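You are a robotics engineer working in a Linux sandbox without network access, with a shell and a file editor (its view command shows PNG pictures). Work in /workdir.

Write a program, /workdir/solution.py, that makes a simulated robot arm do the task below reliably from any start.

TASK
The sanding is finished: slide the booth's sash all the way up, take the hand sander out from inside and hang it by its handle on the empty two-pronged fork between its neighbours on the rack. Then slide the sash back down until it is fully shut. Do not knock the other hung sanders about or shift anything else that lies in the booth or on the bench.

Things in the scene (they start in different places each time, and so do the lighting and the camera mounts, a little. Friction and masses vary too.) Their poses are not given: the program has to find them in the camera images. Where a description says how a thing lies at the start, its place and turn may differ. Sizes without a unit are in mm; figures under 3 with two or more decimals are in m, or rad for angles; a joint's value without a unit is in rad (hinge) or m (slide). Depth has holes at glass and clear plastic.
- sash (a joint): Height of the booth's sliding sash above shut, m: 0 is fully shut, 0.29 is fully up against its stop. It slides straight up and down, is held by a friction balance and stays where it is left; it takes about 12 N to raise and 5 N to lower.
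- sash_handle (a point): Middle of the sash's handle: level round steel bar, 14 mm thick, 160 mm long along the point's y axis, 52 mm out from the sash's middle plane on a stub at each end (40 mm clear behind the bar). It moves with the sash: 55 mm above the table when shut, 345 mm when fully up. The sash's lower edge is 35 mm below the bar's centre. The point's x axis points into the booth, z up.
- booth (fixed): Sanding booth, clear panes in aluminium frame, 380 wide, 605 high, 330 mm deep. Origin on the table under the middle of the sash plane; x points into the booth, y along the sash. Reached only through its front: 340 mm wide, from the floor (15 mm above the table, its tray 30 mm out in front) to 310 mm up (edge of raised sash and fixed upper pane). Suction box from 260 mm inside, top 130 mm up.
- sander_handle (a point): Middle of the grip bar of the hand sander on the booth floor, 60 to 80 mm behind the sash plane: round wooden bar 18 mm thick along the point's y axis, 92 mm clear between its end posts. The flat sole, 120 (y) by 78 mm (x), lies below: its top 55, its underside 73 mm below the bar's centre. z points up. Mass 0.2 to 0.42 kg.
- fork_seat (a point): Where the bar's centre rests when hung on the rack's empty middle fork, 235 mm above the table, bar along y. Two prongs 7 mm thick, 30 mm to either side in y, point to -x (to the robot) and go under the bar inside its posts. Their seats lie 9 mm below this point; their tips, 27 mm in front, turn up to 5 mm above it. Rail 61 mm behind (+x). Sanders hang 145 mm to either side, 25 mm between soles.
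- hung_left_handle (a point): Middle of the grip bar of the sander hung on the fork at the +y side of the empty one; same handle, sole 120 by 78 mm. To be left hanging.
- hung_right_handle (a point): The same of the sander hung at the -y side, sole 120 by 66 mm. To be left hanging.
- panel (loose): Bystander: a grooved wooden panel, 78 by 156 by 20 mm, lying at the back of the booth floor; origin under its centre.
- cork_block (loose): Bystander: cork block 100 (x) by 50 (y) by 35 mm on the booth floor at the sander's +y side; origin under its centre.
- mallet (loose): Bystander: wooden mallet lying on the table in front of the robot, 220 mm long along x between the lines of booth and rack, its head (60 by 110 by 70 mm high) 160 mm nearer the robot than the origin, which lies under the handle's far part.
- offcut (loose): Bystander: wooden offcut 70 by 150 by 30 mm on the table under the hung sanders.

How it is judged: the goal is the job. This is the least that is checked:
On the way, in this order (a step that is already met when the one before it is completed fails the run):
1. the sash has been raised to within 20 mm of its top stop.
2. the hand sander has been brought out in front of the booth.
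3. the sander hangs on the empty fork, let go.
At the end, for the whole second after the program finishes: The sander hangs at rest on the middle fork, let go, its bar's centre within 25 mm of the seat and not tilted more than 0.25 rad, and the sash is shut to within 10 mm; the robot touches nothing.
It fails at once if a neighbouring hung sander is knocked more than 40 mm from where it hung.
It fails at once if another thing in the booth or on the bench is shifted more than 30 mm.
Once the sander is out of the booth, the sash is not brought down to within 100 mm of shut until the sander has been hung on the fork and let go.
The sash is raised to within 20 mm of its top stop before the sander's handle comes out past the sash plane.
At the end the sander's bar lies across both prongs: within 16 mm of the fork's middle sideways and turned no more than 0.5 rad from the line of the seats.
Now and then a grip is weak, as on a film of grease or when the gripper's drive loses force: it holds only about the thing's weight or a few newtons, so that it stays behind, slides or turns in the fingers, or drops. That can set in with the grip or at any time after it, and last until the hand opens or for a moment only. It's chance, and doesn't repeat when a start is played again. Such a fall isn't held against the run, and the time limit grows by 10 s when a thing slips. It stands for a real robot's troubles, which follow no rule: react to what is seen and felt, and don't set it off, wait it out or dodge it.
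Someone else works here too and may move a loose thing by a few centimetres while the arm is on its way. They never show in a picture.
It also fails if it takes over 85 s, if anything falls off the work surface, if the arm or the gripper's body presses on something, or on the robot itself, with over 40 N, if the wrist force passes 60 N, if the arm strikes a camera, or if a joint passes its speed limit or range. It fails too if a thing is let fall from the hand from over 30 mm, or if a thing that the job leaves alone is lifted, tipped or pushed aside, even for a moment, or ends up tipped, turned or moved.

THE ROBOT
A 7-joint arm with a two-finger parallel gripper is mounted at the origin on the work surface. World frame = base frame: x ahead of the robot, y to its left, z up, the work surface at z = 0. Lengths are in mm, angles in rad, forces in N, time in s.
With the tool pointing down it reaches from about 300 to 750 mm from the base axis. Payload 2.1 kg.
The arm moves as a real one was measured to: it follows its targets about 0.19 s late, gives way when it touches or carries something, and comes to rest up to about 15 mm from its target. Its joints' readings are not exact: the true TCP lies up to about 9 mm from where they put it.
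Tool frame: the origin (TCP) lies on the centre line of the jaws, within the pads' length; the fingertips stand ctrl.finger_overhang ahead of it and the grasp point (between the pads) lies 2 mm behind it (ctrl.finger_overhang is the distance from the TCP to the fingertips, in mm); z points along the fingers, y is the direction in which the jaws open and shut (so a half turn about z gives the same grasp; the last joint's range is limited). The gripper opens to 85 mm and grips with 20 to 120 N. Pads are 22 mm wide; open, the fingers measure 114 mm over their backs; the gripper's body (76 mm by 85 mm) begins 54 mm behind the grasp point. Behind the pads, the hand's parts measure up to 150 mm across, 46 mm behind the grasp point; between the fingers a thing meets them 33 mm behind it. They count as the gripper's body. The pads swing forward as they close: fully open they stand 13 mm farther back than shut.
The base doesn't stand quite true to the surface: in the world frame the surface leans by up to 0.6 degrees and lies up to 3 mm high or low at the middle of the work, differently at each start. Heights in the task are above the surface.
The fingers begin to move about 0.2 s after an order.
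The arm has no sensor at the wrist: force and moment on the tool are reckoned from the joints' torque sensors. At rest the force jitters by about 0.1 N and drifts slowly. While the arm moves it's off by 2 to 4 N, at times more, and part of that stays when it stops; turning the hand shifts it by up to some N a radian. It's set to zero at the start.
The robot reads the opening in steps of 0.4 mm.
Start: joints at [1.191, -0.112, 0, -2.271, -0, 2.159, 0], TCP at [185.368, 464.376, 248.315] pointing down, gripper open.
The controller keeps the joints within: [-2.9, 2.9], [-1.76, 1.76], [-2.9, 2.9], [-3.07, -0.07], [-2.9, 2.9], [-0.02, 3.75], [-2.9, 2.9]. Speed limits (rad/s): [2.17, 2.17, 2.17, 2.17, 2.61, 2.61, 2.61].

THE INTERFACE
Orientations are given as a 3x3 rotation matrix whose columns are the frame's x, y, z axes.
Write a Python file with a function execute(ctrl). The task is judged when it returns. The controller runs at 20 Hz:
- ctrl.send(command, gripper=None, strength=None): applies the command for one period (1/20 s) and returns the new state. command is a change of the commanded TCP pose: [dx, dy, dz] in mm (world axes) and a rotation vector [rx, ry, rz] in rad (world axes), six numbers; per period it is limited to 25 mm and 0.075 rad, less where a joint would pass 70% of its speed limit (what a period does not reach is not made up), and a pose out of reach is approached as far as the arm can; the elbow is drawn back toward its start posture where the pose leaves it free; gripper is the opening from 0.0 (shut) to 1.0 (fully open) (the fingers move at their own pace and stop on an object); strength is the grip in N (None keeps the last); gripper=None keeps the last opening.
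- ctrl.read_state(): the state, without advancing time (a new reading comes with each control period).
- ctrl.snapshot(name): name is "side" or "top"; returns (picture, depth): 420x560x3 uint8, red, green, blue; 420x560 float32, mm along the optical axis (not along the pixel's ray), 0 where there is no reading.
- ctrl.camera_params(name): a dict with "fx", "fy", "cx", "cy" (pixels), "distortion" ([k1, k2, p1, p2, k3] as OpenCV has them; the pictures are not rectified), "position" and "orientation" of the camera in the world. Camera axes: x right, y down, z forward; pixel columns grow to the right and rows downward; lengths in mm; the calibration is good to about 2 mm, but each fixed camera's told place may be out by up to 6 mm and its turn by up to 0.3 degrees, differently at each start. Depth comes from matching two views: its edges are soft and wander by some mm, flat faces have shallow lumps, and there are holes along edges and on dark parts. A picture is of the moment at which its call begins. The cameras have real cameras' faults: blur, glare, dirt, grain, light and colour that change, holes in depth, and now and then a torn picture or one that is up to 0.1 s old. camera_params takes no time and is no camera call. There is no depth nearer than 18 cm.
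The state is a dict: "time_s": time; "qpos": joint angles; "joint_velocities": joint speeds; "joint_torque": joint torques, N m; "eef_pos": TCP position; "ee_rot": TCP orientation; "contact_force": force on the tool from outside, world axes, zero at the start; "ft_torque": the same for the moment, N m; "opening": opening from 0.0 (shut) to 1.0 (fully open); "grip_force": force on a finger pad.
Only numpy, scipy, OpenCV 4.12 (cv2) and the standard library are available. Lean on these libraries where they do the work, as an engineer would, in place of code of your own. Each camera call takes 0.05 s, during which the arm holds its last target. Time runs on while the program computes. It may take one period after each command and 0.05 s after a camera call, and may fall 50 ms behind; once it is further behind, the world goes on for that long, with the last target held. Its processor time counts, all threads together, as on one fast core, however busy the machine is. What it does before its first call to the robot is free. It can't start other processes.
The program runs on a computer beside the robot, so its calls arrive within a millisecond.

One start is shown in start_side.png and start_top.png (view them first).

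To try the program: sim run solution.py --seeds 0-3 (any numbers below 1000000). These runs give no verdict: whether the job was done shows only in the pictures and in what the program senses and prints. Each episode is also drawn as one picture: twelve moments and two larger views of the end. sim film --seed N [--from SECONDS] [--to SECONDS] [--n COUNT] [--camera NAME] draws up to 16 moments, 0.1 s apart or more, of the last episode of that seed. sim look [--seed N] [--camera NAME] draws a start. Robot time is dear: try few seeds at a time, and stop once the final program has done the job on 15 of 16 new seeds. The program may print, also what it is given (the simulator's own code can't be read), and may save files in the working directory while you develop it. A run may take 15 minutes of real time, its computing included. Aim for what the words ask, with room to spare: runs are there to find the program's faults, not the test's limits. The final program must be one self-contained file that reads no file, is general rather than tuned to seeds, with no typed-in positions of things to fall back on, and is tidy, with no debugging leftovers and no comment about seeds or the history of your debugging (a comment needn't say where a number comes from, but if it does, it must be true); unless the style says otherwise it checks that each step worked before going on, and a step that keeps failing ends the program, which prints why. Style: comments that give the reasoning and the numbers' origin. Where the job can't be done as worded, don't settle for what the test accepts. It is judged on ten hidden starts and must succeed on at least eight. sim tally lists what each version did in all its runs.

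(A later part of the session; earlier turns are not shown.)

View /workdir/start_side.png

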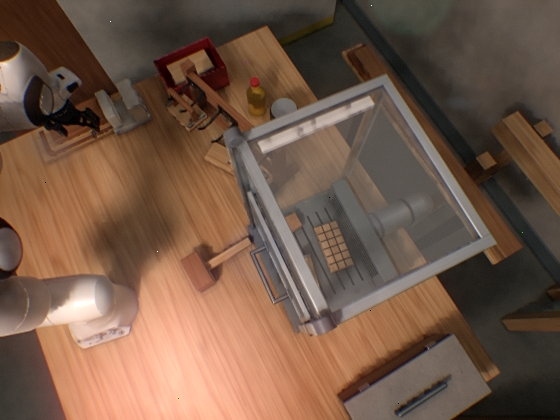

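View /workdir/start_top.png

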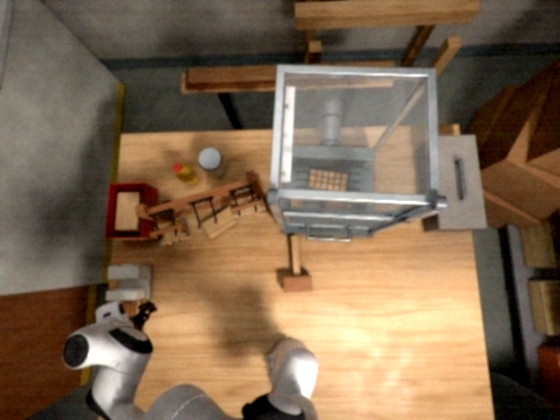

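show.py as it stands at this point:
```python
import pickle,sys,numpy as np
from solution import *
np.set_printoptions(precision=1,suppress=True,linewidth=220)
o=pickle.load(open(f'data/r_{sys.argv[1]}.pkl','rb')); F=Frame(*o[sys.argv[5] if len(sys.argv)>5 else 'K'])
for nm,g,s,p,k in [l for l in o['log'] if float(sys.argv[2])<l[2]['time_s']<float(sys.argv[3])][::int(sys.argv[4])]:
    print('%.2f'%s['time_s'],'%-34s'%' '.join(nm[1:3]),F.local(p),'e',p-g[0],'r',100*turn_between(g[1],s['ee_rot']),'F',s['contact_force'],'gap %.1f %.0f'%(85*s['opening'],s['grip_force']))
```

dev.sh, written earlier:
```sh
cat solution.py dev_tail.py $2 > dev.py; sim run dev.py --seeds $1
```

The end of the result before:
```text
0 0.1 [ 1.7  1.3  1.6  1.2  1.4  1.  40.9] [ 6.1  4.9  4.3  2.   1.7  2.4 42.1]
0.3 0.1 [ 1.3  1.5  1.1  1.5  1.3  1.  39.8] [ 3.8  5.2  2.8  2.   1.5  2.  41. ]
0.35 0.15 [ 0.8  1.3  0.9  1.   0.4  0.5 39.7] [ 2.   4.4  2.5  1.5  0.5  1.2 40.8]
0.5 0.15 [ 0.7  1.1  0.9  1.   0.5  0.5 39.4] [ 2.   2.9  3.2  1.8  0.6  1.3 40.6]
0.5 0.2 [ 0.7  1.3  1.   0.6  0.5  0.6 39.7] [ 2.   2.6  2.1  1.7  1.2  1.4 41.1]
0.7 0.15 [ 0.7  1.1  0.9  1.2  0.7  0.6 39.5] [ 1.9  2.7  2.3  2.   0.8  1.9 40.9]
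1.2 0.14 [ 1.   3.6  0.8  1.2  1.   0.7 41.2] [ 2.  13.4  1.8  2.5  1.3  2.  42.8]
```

```bash
cd /workdir; bash dev.sh 2-4 | grep -v drawn
```

```text
seed 2: ran (49.8 s, 0.05 s of it while the program computed)
  peaks (forces smoothed over 0.04 s; joint_speed as a share of its limit): {'wrist_N': 29.01, 'joint_speed': 0.57}
  printed:
    booth [472.32 216.61   0.  ] rack [ 476.57 -263.99    0.  ]
     11.8 s: the sash is 291 mm above shut
     13.8 s: fetching the sander from [540. 168.  88.]
           table fit (array([365.45, 255.58,  72.63]), array([0.02, 0.03, 0.31]), 109)
     23.8 s: picking the sander up at [365. 256.  73.]
           rack fit [-86.15  23.72 256.02] [-0.12  0.05 -0.05] 82
     31.5 s: the bar sits [-12.   1.  -2.] mm from the TCP, turned 0.14 rad
           rack fit [  1.92   3.78 233.86] [-0.    0.02  0.  ] 137
     38.1 s: the sander hangs [ 2.  4. -1.] mm from the seat
     48.5 s: the sash is -1 mm above shut
    offset [ 0.91 -0.06  0.15] qmin [-0.65 -0.95 -1.01 -3.03 -0.79  1.97 -0.  ] qmax [ 1.19  0.38  0.42 -2.27  0.45  3.68  2.52]
    file 4723
seed 3: ran (58.46 s, 0.06 s of it while the program computed)
  peaks (forces smoothed over 0.04 s; joint_speed as a share of its limit): {'wrist_N': 27.65, 'joint_speed': 0.67}
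  printed:
    booth [ 538.63 -155.8     0.  ] rack [492.23 318.9    0.  ]
     12.4 s: the sash is 290 mm above shut
     14.3 s: fetching the sander from [ 609. -176.   88.]
           table fit (array([ 415.91, -258.15,   72.71]), array([-0.03, -0.  ,  2.96]), 100)
     24.5 s: picking the sander up at [ 416. -258.   73.]
     29.0 s: the sander is not in the hand
           table fit (array([ 424.96, -258.8 ,   72.93]), array([ 0.03, -0.03,  2.97]), 138)
     32.1 s: picking the sander up at [ 425. -259.   73.]
           rack fit [-93.33 -13.27 254.23] [-0.03  0.05 -0.01] 95
     40.2 s: the bar sits [ 5.  4. -3.] mm from the TCP, turned 0.06 rad
           rack fit [  1.5   -0.16 233.25] [0.   0.03 0.01] 134
     46.7 s: the sander hangs [ 2. -0. -2.] mm from the seat
     57.2 s: the sash is -2 mm above shut
    offset [4.84 0.06 2.8 ] qmin [-0.68 -0.84 -0.38 -2.97 -0.31  2.01 -0.  ] qmax [ 1.19  0.52  1.16 -2.18  0.68  3.68  2.52]
    file 5386
seed 4: ran (50.88 s, 0.07 s of it while the program computed)
  peaks (forces smoothed over 0.04 s; joint_speed as a share of its limit): {'wrist_N': 26.13, 'joint_speed': 0.67}
  printed:
    booth [512.9  263.57   0.  ] rack [ 546.87 -285.34    0.  ]
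     11.7 s: the sash is 291 mm above shut
     13.6 s: fetching the sander from [591. 233.  88.]
           table fit (array([385.76, 269.01,  73.49]), array([-0.01,  0.  ,  0.26]), 101)
     23.9 s: picking the sander up at [386. 269.  73.]
           rack fit [-96.93  14.5  253.76] [0.03 0.09 0.02] 64
     31.8 s: the bar sits [-9. -3. -3.] mm from the TCP, turned 0.10 rad
           rack fit [ -1.53   3.89 233.82] [-0.02  0.02  0.01] 140
     38.4 s: the sander hangs [-2.  4. -1.] mm from the seat
     49.6 s: the sash is -2 mm above shut
    offset [ 8.2  -0.55  4.74] qmin [-0.55 -0.77 -0.93 -2.95 -0.64  2.05 -0.  ] qmax [ 1.19  0.54  0.45 -2.07  0.36  3.67  2.46]
    file 5129
3 run
```

```bash
cd /workdir; python3 show.py 4723 23 38.2 3; python3 show.py 5386 27.5 29.5 1
```

```text
23.05 settle:606 look:676                [-136.5  514.6  169.4] e [-1.5 -0.7 10.1] r [ 0.3 -1.8  1. ] F [-4.8 -0.5  0.5] gap 67.9 0
23.20 settle:606 look:676                [-137.3  514.5  170.7] e [-2.3 -0.9 11.5] r [-0.  -1.2  0.9] F [-4.4 -0.5 -0.5] gap 67.9 0
23.35 settle:606 look:676                [-139.7  511.8  164.5] e [-4.8 -3.5  5.2] r [-0.7 -0.1  0.7] F [-4.4  0.4 -1. ] gap 67.9 0
23.80 wait:613 look:678                  [-140.4  511.3  159.7] e [-5.4 -4.   0.4] r [-1.   0.4  0.8] F [-4.9 -0.9 -0.1] gap 67.9 0
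23.95 follow:594 pick_and_hang:908       [-139.   512.3  157.3] e [-4.3 -2.8  2.3] r [ 0.5 -0.6  1.6] F [-4.6 -0.6  0.3] gap 67.9 0
24.10 follow:594 pick_and_hang:908       [-138.7  512.6  156.9] e [-5.4 -1.9 19.1] r [ 6.8 -4.3  4.5] F [-4.4 -1.   0.7] gap 67.9 0
24.25 follow:594 pick_and_hang:908       [-138.7  514.3  150.7] e [-7.   0.6 33.5] r [11.  -6.1  6.6] F [-4.3 -1.1 -0.7] gap 67.9 0
24.40 settle:606 pick_and_hang:909       [-138.3  514.4  134.1] e [-6.8  0.8 19.7] r [ 5.8 -2.6  4.3] F [-4.5 -0.3 -1.7] gap 67.9 0
24.55 settle:606 pick_and_hang:909       [-132.3  515.4  118.9] e [-0.9  1.7  4.5] r [ 3.4 -0.7  2.5] F [-3.  -0.1  0. ] gap 67.9 0
24.70 settle:606 pick_and_hang:909       [-127.7  514.1  109.5] e [ 3.8  0.5 -4.9] r [2.8 0.6 1.6] F [-3.6 -1.1 -1.4] gap 67.9 0
24.85 settle:606 pick_and_hang:909       [-127.   514.1  107.4] e [ 4.5  0.4 -6.9] r [2.8 0.7 1.6] F [-4.5 -1.1 -0.3] gap 67.9 0
25.00 settle:606 pick_and_hang:909       [-127.7  514.8  107.7] e [ 3.7  1.2 -6.7] r [2.5 0.8 2. ] F [-3.6 -0.8 -0.8] gap 67.9 0
25.15 settle:606 pick_and_hang:909       [-129.2  516.1  109.5] e [ 2.2  2.5 -4.8] r [2.  0.6 2.4] F [-3.4 -0.1 -1.6] gap 67.9 0
25.30 settle:606 pick_and_hang:909       [-129.2  516.4  112.7] e [ 2.2  2.7 -1.6] r [1.8 0.3 2.3] F [-4.   0.3 -2.4] gap 67.9 0
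25.45 follow:594 close_on_sander:824     [-128.6  516.1  115.2] e [-0.2  1.4 10.6] r [1.9 0.1 2.2] F [-4.6  0.3 -1.2] gap 67.9 0
25.60 follow:594 close_on_sander:824     [-129.3  514.8  114.2] e [-4.7 -1.1 21.7] r [1.5 0.7 1.9] F [-4.6 -0.9  0.3] gap 67.9 0
25.75 follow:594 close_on_sander:824     [-130.6  511.6  107.5] e [-9.9 -5.5 27.1] r [0.7 0.5 2.1] F [-4.1 -0.2  0.4] gap 67.9 0
25.90 follow:594 close_on_sander:824     [-129.3  509.2   94.8] e [-12.4  -9.2  26.5] r [1.6 0.9 2.3] F [-3.7 -1.  -0.9] gap 67.9 0
26.05 settle:606 close_on_sander:825     [-123.5  511.8   80.1] e [-7.3 -6.8 14.2] r [4.4 2.9 2.9] F [-3.9 -0.5 -0.8] gap 67.9 0
26.20 settle:606 close_on_sander:825     [-115.7  514.4   66.5] e [ 0.5 -4.3  0.6] r [5.5 4.4 2.8] F [-4.  -1.  -1.1] gap 67.9 0
26.35 settle:606 close_on_sander:825     [-112.4  515.8   58.7] e [ 3.9 -3.  -7.2] r [5.  4.5 2.5] F [-4.  -0.6 -1.7] gap 67.9 0
26.50 settle:606 close_on_sander:825     [-115.1  522.8   58.7] e [ 1.2  4.1 -7.2] r [5.1 3.9 2.6] F [-4.5 -0.4 -1.2] gap 67.9 0
26.65 settle:606 close_on_sander:825     [-118.3  528.7   60.2] e [-1.9 10.  -5.8] r [5.  3.4 2.5] F [-5.6 -1.4 -1.1] gap 67.9 0
26.80 settle:606 close_on_sander:825     [-115.4  526.6   62.9] e [ 0.9  7.9 -3.1] r [4.7 2.8 1.6] F [-4.4 -0.2  0.1] gap 67.9 0
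26.95 settle:606 close_on_sander:825     [-111.8  522.8   65.5] e [ 4.5  4.  -0.4] r [4.6 2.3 1.3] F [-4.1 -0.1 -0.3] gap 67.9 0
27.10 wait:613 grip:634                  [-112.8  519.8   65.8] e [ 3.4  1.  -0.1] r [4.4 2.6 1.4] F [-4.6 -0.2 -1. ] gap 67.9 0
27.25 wait:613 grip:634                  [-114.6  517.8   65.5] e [ 1.6 -0.9 -0.5] r [4.3 2.8 1.4] F [-4.1 -0.2 -1.1] gap 54.9 0
27.40 grip:637 close_on_sander:828       [-114.8  516.9   65.5] e [ 1.4 -1.8 -0.4] r [4.3 2.9 1.4] F [-4.4 -0.2 -0.8] gap 32.4 0
27.55 grip:637 close_on_sander:828       [-115.   516.5   65.4] e [ 1.2 -2.2 -0.5] r [4.2 3.  1.5] F [-3.7 -0.6 -1.1] gap 16.4 68
27.70 grip:637 close_on_sander:828       [-115.4  516.6   65.3] e [ 0.9 -2.1 -0.6] r [4.2 3.  1.5] F [-4.4 -0.2 -0.6] gap 16.0 68
27.85 follow:594 pick_and_hang:919       [-115.3  516.7   65.4] e [  0.9  -2.1 -12.6] r [4.2 3.1 1.5] F [-3.6 -0.5 -3.3] gap 16.0 68
28.00 follow:594 pick_and_hang:919       [-115.4  516.4   66.1] e [  0.8  -2.4 -41.8] r [3.1 3.3 0.8] F [-3.4 -0.3 -6.5] gap 16.0 68
28.15 follow:594 pick_and_hang:919       [-113.8  514.9   76.5] e [  2.4  -3.8 -68.6] r [-5.8 -0.2 -2.3] F [-3.4  0.  -5.9] gap 16.0 68
28.30 follow:594 pick_and_hang:919       [-110.   519.4  106.6] e [ 10.7  31.  -56.3] r [-7.  -7.2  5.3] F [-4.   1.3 -5.4] gap 16.0 68
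28.45 follow:594 pick_and_hang:919       [-109.4  516.8  142.7] e [ 18.5  77.1 -24.8] r [ -4.3 -11.1  15.7] F [-3.8  4.1 -4.5] gap 16.0 68
28.60 follow:594 pick_and_hang:919       [-115.2  471.4  170.7] e [16.2 80.9  0.7] r [-3.2 -5.1 10.9] F [-4.1  1.2 -2.7] gap 16.0 68
28.75 follow:594 pick_and_hang:919       [-125.1  408.5  185.1] e [ 5.7 67.6 15.1] r [-0.4  0.5  1.4] F [-3.6 -0.2 -1.9] gap 16.0 68
28.90 follow:594 pick_and_hang:919       [-134.7  360.4  180.8] e [-4.3 69.1 10.8] r [ 1.6  1.8 -0.3] F [-5.5  1.  -3.9] gap 16.0 68
29.05 follow:594 pick_and_hang:919       [-141.2  318.5  171.5] e [-11.3  76.8   1.5] r [ 2.   2.2 -0.2] F [-4.6  1.  -4.2] gap 16.0 68
29.20 follow:594 pick_and_hang:919       [-139.   273.8  168.2] e [-9.4 81.5 -1.8] r [ 2.6  1.6 -0.2] F [-4.4  0.4 -4.5] gap 16.0 68
29.35 follow:594 pick_and_hang:919       [-134.9  224.9  169.6] e [-5.8 82.1 -0.4] r [ 3.4  0.  -0.8] F [-4.1  1.3 -3. ] gap 16.0 68
29.50 follow:594 pick_and_hang:919       [-131.9  174.9  174. ] e [-8.6 80.8  4. ] r [ 2.3  1.9 -1. ] F [-3.9  0.3 -3.2] gap 16.0 68
29.65 follow:594 pick_and_hang:919       [-130.7  125.7  176.1] e [-21.3  79.3   6.1] r [ 0.   8.  -0.6] F [-4.1  1.4 -3.1] gap 16.0 68
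29.80 follow:594 pick_and_hang:919       [-119.5   76.7  175.6] e [-20.5  65.3   5.6] r [ 0.3  6.9 -1.2] F [-3.9 -0.5 -3.2] gap 16.0 68
29.95 follow:594 hang:941                [-110.2   30.2  171.2] e [-15.2  30.3  -0.8] r [ 1.1  3.6 -1.4] F [-4.4 -1.6 -3.9] gap 16.0 68
30.10 follow:594 hang:941                [-103.6    1.2  167.6] e [-11.4   1.3 -22.2] r [ 0.9  2.2 -0.8] F [-4.2 -0.9 -6.6] gap 16.0 68
30.25 follow:594 hang:941                [-93.2  -4.6 174.3] e [ -6.   -4.6 -51. ] r [-0.5  1.4  0.3] F [-4.3  0.6 -5. ] gap 16.0 68
30.40 follow:594 hang:941                [-81.8  -0.7 194. ] e [  1.7  -0.7 -58.4] r [-1.2  2.7  1.8] F [-3.9  1.2 -6.1] gap 16.0 68
30.55 settle:606 look:676                [-75.2  -0.1 227.7] e [  7.9  -0.2 -27.6] r [-1.6  2.6  1.9] F [-3.1  1.  -3.7] gap 16.0 68
30.70 settle:606 look:676                [-76.4  -4.6 256.3] e [ 6.7 -4.7  1. ] r [-1.9  1.2  1.1] F [-4.   0.7 -3.8] gap 16.0 68
30.85 settle:606 look:676                [-82.1  -6.8 264.5] e [ 0.9 -6.8  9.2] r [-1.5  0.9 -0.1] F [-4.2 -0.7 -4.3] gap 16.0 68
31.00 settle:606 look:676                [-86.3  -1.4 260.1] e [-3.2 -1.4  4.8] r [-0.4  1.8 -0.2] F [-4.7  0.1 -4.4] gap 16.0 68
31.15 settle:606 look:676                [-87.5   5.8 256. ] e [-4.3  5.8  0.7] r [0.4 2.2 0.1] F [-3.9  0.4 -4.6] gap 16.0 68
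31.60 follow:594 hang:963                [-88.4   5.2 252.6] e [-7.5  7.2 -2.8] r [-0.9  2.9 -0.5] F [-3.5  1.4 -5.3] gap 16.0 68
31.75 follow:594 hang:963                [-86.6   5.5 253.8] e [-14.3  14.5  -1.9] r [-6.2  3.  -2.9] F [-4.5  2.2 -4.5] gap 16.0 68
31.90 follow:594 hang:963                [-79.3   0.9 256.9] e [-12.9  14.7   1. ] r [-6.3  1.6 -3.3] F [-4.5  1.3 -4.4] gap 16.0 68
32.05 settle:606 hang:964                [-73.2 -11.  257.4] e [-6.9  2.7  1.5] r [-2.3  0.4 -1.7] F [-3.9 -0.2 -4.1] gap 16.0 68
32.20 settle:606 hang:964                [-67.2 -20.4 256.1] e [-1.  -6.8  0.2] r [-1.8  0.4 -1.2] F [-4.4 -0.3 -4.3] gap 16.0 68
32.35 settle:606 hang:964                [-62.1 -18.1 253.4] e [ 4.1 -4.5 -2.4] r [-1.7  1.  -0.6] F [-3.5  0.8 -5.1] gap 16.0 68
32.50 settle:606 hang:964                [-59.9 -13.6 253.7] e [ 6.4  0.  -2.2] r [-1.7  1.3 -0.2] F [-5.4  0.  -4.3] gap 16.0 68
32.65 settle:606 hang:964                [-61.8 -14.3 254.9] e [ 4.4 -0.7 -0.9] r [-1.8  1.5 -0.5] F [-4.5  0.4 -4.9] gap 16.0 68
32.80 follow:594 hang:965                [-65.  -16.8 255.9] e [-0.7 -3.2  0.1] r [-1.8  1.6 -0.7] F [-4.4  0.3 -4.6] gap 16.0 68
32.95 follow:594 hang:965                [-65.6 -16.9 257.4] e [-19.3  -3.1   1.5] r [-1.7  1.2 -0.8] F [-4.8  0.2 -4.1] gap 16.0 68
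33.10 follow:594 hang:965                [-60.2 -11.1 258.5] e [-39.4   2.9   2.6] r [-0.7  0.6 -0.6] F [-6.4  0.9 -5.4] gap 16.0 68
33.25 follow:594 hang:965                [-43.6  -5.5 259.7] e [-42.2   8.6   3.8] r [-0.2 -0.  -0.4] F [-5.7  0.1 -4.4] gap 16.0 68
33.40 settle:606 hang:966                [-18.2  -7.5 260.5] e [-16.9   6.3   4.6] r [-0.7 -0.2 -0.5] F [-3.4  0.5 -5.1] gap 16.0 68
33.55 settle:606 hang:966                [  0.6 -12.1 255.5] e [ 1.9  1.5 -0.4] r [-1.4  0.9 -0.3] F [-4.1  0.8 -4.2] gap 16.0 68
33.70 settle:606 hang:966                [  4.7 -16.2 248.7] e [ 6.  -2.6 -7.2] r [-1.7  1.8 -0.4] F [-4.4 -0.1 -4.9] gap 16.0 68
33.85 settle:606 hang:966                [  2.8 -19.5 248.2] e [ 4.  -5.9 -7.6] r [-1.7  1.8 -0.9] F [-4.4  0.  -4.7] gap 16.0 68
34.00 settle:606 hang:966                [  1.9 -19.6 250.9] e [ 3.1 -6.  -5. ] r [-1.5  1.5 -0.7] F [-3.7 -0.2 -5.1] gap 16.0 68
34.15 settle:606 hang:966                [  2.7 -16.9 255. ] e [ 3.9 -3.3 -0.9] r [-1.5  1.  -0.1] F [-4.   0.3 -5.1] gap 16.0 68
34.30 follow:594 hang:974                [  3.2 -15.1 257.8] e [ 4.5 -1.5  4. ] r [-1.5  0.9  0.1] F [-3.4  0.3 -5.1] gap 16.0 68
34.45 follow:594 hang:974                [  2.  -15.2 257.7] e [ 3.2 -1.6 10.6] r [-1.4  1.2 -0.1] F [-3.2 -0.3 -4.6] gap 16.0 68
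34.60 follow:594 hang:974                [ -1.7 -14.2 253.4] e [-0.4 -0.5 13. ] r [-0.8  2.1 -0.2] F [-4.4  0.9 -3.8] gap 16.0 68
34.75 follow:594 hang:974                [ -5.4 -11.4 247.9] e [-4.1  2.3 14.3] r [-0.2  2.7  0.1] F [-4.4  0.4 -5. ] gap 16.0 68
34.90 follow:594 hang:974                [ -6.9  -8.6 243.9] e [-5.6  5.1 17. ] r [0.4 2.8 0.4] F [-4.7 -0.4 -5.2] gap 16.0 68
35.05 follow:594 hang:974                [ -5.7  -8.9 239.2] e [-4.3  4.8 19.1] r [0.5 2.5 0.4] F [-4.1 -0.  -4. ] gap 16.0 68
35.20 wait:613 hang:975                  [ -4.4 -10.8 231.9] e [-3.1  2.9 16. ] r [0.5 2.5 0.4] F [-9.3  2.6  5.6] gap 16.0 70
35.35 wait:613 hang:975                  [ -3.7 -11.5 230. ] e [-2.4  2.2 14.1] r [0.8 2.  0.5] F [-5.7  2.   0.2] gap 16.0 69
35.50 follow:594 relax:618               [ -3.6 -11.6 230. ] e [-2.3  2.1  2.1] r [0.8 1.9 0.5] F [-5.5  1.8 -1.1] gap 16.0 69
35.65 open:629 let_go:833                [ -2.9 -12.1 230.8] e [-1.6  1.6  0.8] r [0.5 1.7 0.5] F [-3.   0.9 -4.7] gap 16.0 69
35.80 open:629 let_go:833                [ -0.6 -14.  233.8] e [ 0.7 -0.3  3.8] r [0.1 1.2 0.5] F [-3.7  1.4 -0.1] gap 22.1 0
35.95 open:629 let_go:833                [  2.3 -16.3 238.1] e [ 3.6 -2.6  8.1] r [-0.5  0.4  0.4] F [-3.3 -0.2 -1.3] gap 43.5 0
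36.10 follow:594 hang:977                [  3.5 -17.2 239.9] e [ 8.8 -2.  -1.3] r [-0.6  0.4  0.4] F [-3.9  1.1 -1.2] gap 43.8 0
36.25 follow:594 hang:977                [  3.  -18.3 240.6] e [ 16.7   0.4 -23.9] r [-0.8  0.   0. ] F [-3.8  1.  -1.7] gap 43.8 0
36.40 follow:594 hang:977                [ -1.  -20.8 249.4] e [ 17.1  -0.2 -27.2] r [-0.5 -0.5  0.2] F [-4.4  0.  -2.2] gap 43.8 0
36.55 follow:594 hang:978                [-10.8 -23.  269.2] e [ 18.5  -4.8 -10.6] r [ 3.  -2.   1.8] F [-3.9 -0.5 -1.3] gap 43.8 0
36.70 follow:594 hang:978                [-19.3 -25.3 285.8] e [ 38.4 -13.1  -1.8] r [ 9.6 -3.   4.3] F [-1.7  0.1  0.4] gap 43.8 0
36.85 follow:594 hang:978                [-37.4 -20.5 288.6] e [ 58.2 -16.2  -9.6] r [15.9 -2.1  6.8] F [-2.8 -0.  -1.2] gap 43.8 0
37.00 follow:594 hang:978                [-67.1 -12.3 290.7] e [ 51.8 -12.6 -14.1] r [14.3 -0.5  6.4] F [-3.8  0.5 -1.1] gap 43.8 0
37.15 settle:606 look:676                [-101.4    0.4  301.5] e [18.6  0.2 -3.5] r [6.7 0.5 3.6] F [-4.3  1.2 -0.5] gap 43.8 0
37.30 settle:606 look:676                [-124.3    8.4  311.2] e [-4.2  8.4  6.2] r [ 2.8 -0.1  2.3] F [-5.4  1.4  0.3] gap 43.8 0
37.45 settle:606 look:676                [-132.2    8.5  310.9] e [-12.1   8.6   5.9] r [ 1.7 -0.5  1.9] F [-4.7  1.9 -0.8] gap 43.8 0
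37.60 settle:606 look:676                [-129.8    5.2  306.7] e [-9.8  5.3  1.7] r [ 1.4 -0.7  1.8] F [-3.4 -0.2  0.7] gap 43.8 0
37.75 settle:606 look:676                [-126.5    3.1  301.2] e [-6.4  3.2 -3.8] r [ 1.5 -0.4  1.8] F [-3.1  0.7 -1.1] gap 43.8 0
27.51 settle:606 close_on_sander:825     [ -58.4 -581.8   64. ] e [ 4.4 -2.4 -3.8] r [-1.1  0.8  0.3] F [-3.2 -3.3 -1.8] gap 67.9 0
27.56 settle:606 close_on_sander:825     [ -57.8 -581.6   64.7] e [ 5.  -2.1 -3.1] r [-1.1  0.7  0.3] F [-3.  -3.1 -2.6] gap 67.9 0
27.61 settle:606 close_on_sander:825     [ -57.5 -581.5   65.4] e [ 5.3 -2.  -2.4] r [-1.2  0.7  0.4] F [-2.4 -3.6 -2.4] gap 67.9 0
27.66 settle:606 close_on_sander:825     [ -57.6 -581.5   66. ] e [ 5.2 -2.  -1.8] r [-1.2  0.6  0.4] F [-2.5 -4.  -2.4] gap 67.9 0
27.71 grip:633 close_on_sander:828       [ -58.1 -581.4   66.5] e [ 4.7 -2.  -1.3] r [-1.2  0.6  0.4] F [-1.8 -4.5 -2.6] gap 67.9 0
27.76 wait:613 grip:634                  [ -58.8 -581.4   66.8] e [ 4.  -1.9 -0.9] r [-1.2  0.7  0.4] F [-2.4 -4.1 -2.3] gap 67.9 0
27.81 wait:613 grip:634                  [ -59.7 -581.2   67.1] e [ 3.1 -1.7 -0.7] r [-1.2  0.7  0.4] F [-2.8 -4.5 -2.2] gap 67.9 0
27.86 wait:613 grip:634                  [ -60.6 -581.    67.2] e [ 2.2 -1.5 -0.5] r [-1.2  0.7  0.4] F [-2.3 -5.  -1.7] gap 67.9 0
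27.91 wait:613 grip:634                  [ -61.2 -580.9   67.4] e [ 1.5 -1.3 -0.4] r [-1.2  0.7  0.5] F [-2.4 -4.9 -1.2] gap 62.1 0
27.96 wait:613 grip:634                  [ -61.7 -580.7   67.5] e [ 1.1 -1.2 -0.3] r [-1.2  0.8  0.5] F [-2.5 -4.9 -1.2] gap 54.9 0
28.01 grip:637 close_on_sander:828       [ -62.  -580.6   67.7] e [ 0.8 -1.1 -0.1] r [-1.2  0.8  0.5] F [-2.2 -4.9 -1.5] gap 47.7 0
28.06 grip:637 close_on_sander:828       [ -62.1 -580.5   67.7] e [ 0.7 -1.  -0. ] r [-1.1  0.8  0.5] F [-2.7 -4.8 -1.5] gap 40.0 0
28.11 grip:637 close_on_sander:828       [ -62.1 -580.4   67.8] e [ 0.6 -0.9  0. ] r [-1.1  0.8  0.5] F [-2.6 -4.7 -1.5] gap 32.4 0
28.16 grip:637 close_on_sander:828       [ -62.1 -580.3   67.8] e [ 0.6 -0.8  0.1] r [-1.1  0.8  0.5] F [-2.5 -4.5 -1.5] gap 24.8 0
28.21 grip:637 close_on_sander:828       [ -62.1 -580.2   67.8] e [ 0.7 -0.7  0.1] r [-1.3  0.6  0.5] F [-0.8 -4.8  2.3] gap 17.5 7
28.26 grip:637 close_on_sander:828       [ -61.2 -580.5   68.6] e [ 1.5 -1.   0.8] r [-1.3  0.5  0.6] F [-1.3 -4.3 -4.4] gap 16.0 68
28.31 grip:637 close_on_sander:828       [ -60.6 -580.1   69.2] e [ 2.2 -0.6  1.4] r [-1.2  0.6  0.6] F [-0.3 -5.   0.1] gap 16.0 68
28.36 grip:637 close_on_sander:828       [ -61.3 -579.4   68.6] e [1.5 0.1 0.8] r [-1.2  0.6  0.6] F [-0.4 -4.5 -2.6] gap 16.0 68
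28.41 grip:637 close_on_sander:828       [ -61.2 -579.3   68.7] e [1.6 0.2 0.9] r [-1.2  0.6  0.6] F [-0.9 -4.3 -1.6] gap 16.0 68
28.46 follow:594 pick_and_hang:919       [ -61.2 -579.3   68.7] e [ 1.6  0.2 -1.1] r [-1.2  0.6  0.5] F [-0.6 -3.5 -1.8] gap 16.0 68
28.51 follow:594 pick_and_hang:919       [ -61.2 -579.5   68.7] e [ 1.6  0.  -5.1] r [-1.1  0.6  0.5] F [-0.7 -3.8 -3. ] gap 16.8 31
28.56 follow:594 pick_and_hang:919       [ -61.2 -579.4   68.7] e [  1.6   0.1 -11.1] r [-1.1  0.6  0.5] F [-0.5 -3.3 -3.5] gap 17.2 26
28.61 follow:594 pick_and_hang:919       [ -61.2 -579.5   68.7] e [  1.6   0.  -19.1] r [-1.2  0.7  0.5] F [-0.7 -3.3 -4.5] gap 17.2 25
28.66 follow:594 pick_and_hang:919       [ -61.2 -579.6   68.9] e [  1.6  -0.1 -28.9] r [-1.4  0.7  0.6] F [-2.2 -2.7 -3.3] gap 17.2 25
28.71 follow:594 pick_and_hang:919       [ -61.2 -579.9   69.8] e [  1.6  -0.4 -40. ] r [-1.4  0.7  0.7] F [-2.7 -2.9 -5.4] gap 17.2 24
28.76 follow:594 pick_and_hang:919       [ -61.2 -580.1   71.7] e [  1.6  -0.6 -52.1] r [ 1.2 -0.   1.6] F [-2.4 -1.8 -6.7] gap 17.2 22
28.81 follow:594 pick_and_hang:919       [ -61.2 -580.    75. ] e [  1.6  -0.5 -62.3] r [ 4.5 -1.   2.7] F [-3.1 -2.2 -6.8] gap 17.2 20
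28.86 follow:594 pick_and_hang:919       [ -60.8 -580.    80.7] e [  2.   -0.5 -70.2] r [ 7.6 -2.   3.8] F [-2.4 -3.9 -7. ] gap 17.2 16
28.91 follow:594 pick_and_hang:919       [ -59.6 -580.7   89.3] e [  5.4  -7.2 -71.3] r [ 9.1 -3.2  3.6] F [-2.7 -4.4 -4.1] gap 12.6 0
28.96 follow:594 pick_and_hang:919       [ -57.9 -582.2  100.9] e [ 12.8 -24.1 -61.1] r [ 8.  -4.2  1.2] F [-2.6 -6.  -2.3] gap 4.6 0
29.01 follow:594 relax:618               [ -55.4 -583.9  115.2] e [ 14.6 -24.9 -45.1] r [ 7.  -4.4  1.2] F [-0.6 -5.2 -1.9] gap 0.4 0
29.06 follow:594 relax:618               [ -53.4 -584.3  130.3] e [ 15.6 -23.5 -26.6] r [ 6.  -4.2  1.5] F [-1.2 -5.1 -0.6] gap 0.0 0
29.11 follow:594 relax:618               [ -53.  -581.7  144.9] e [ 14.4 -18.2  -7. ] r [ 4.9 -3.8  1.7] F [-2.  -3.5  1. ] gap 0.0 0
29.16 follow:594 relax:618               [ -53.9 -576.9  157.8] e [11.4 -9.6 12.6] r [ 3.4 -3.5  1.8] F [-1.  -2.5  0.6] gap 0.0 0
29.21 follow:594 relax:618               [ -55.4 -571.5  167.7] e [ 7.2  0.5 31. ] r [ 2.  -3.5  1.8] F [-2.1 -3.4  1.6] gap 0.0 0
29.26 follow:594 relax:618               [ -57.3 -567.   173.7] e [ 2.5 10.  45.9] r [ 1.2 -3.1  1.8] F [-3.1 -2.2  1.4] gap 0.0 0
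29.31 follow:594 relax:618               [ -60.3 -563.6  175. ] e [-2.7 17.2 54.2] r [ 0.9 -2.3  1.7] F [-2.5 -1.3  0.5] gap 0.0 0
29.36 follow:594 relax:618               [ -63.6 -562.   172.6] e [-7.5 21.6 56.6] r [ 0.6 -1.7  1.6] F [-2.  -1.7  0.3] gap 0.0 0
29.41 follow:594 relax:618               [ -66.2 -562.8  168.2] e [-10.4  21.3  53. ] r [ 0.4 -1.3  1.5] F [-1.5 -2.6  0.6] gap 0.0 0
29.46 start_opening:622 open:625         [ -67.6 -565.3  162.6] e [-11.9  18.8  47.4] r [ 0.2 -1.1  1.4] F [-1.9 -3.4 -0.8] gap 0.0 0
```

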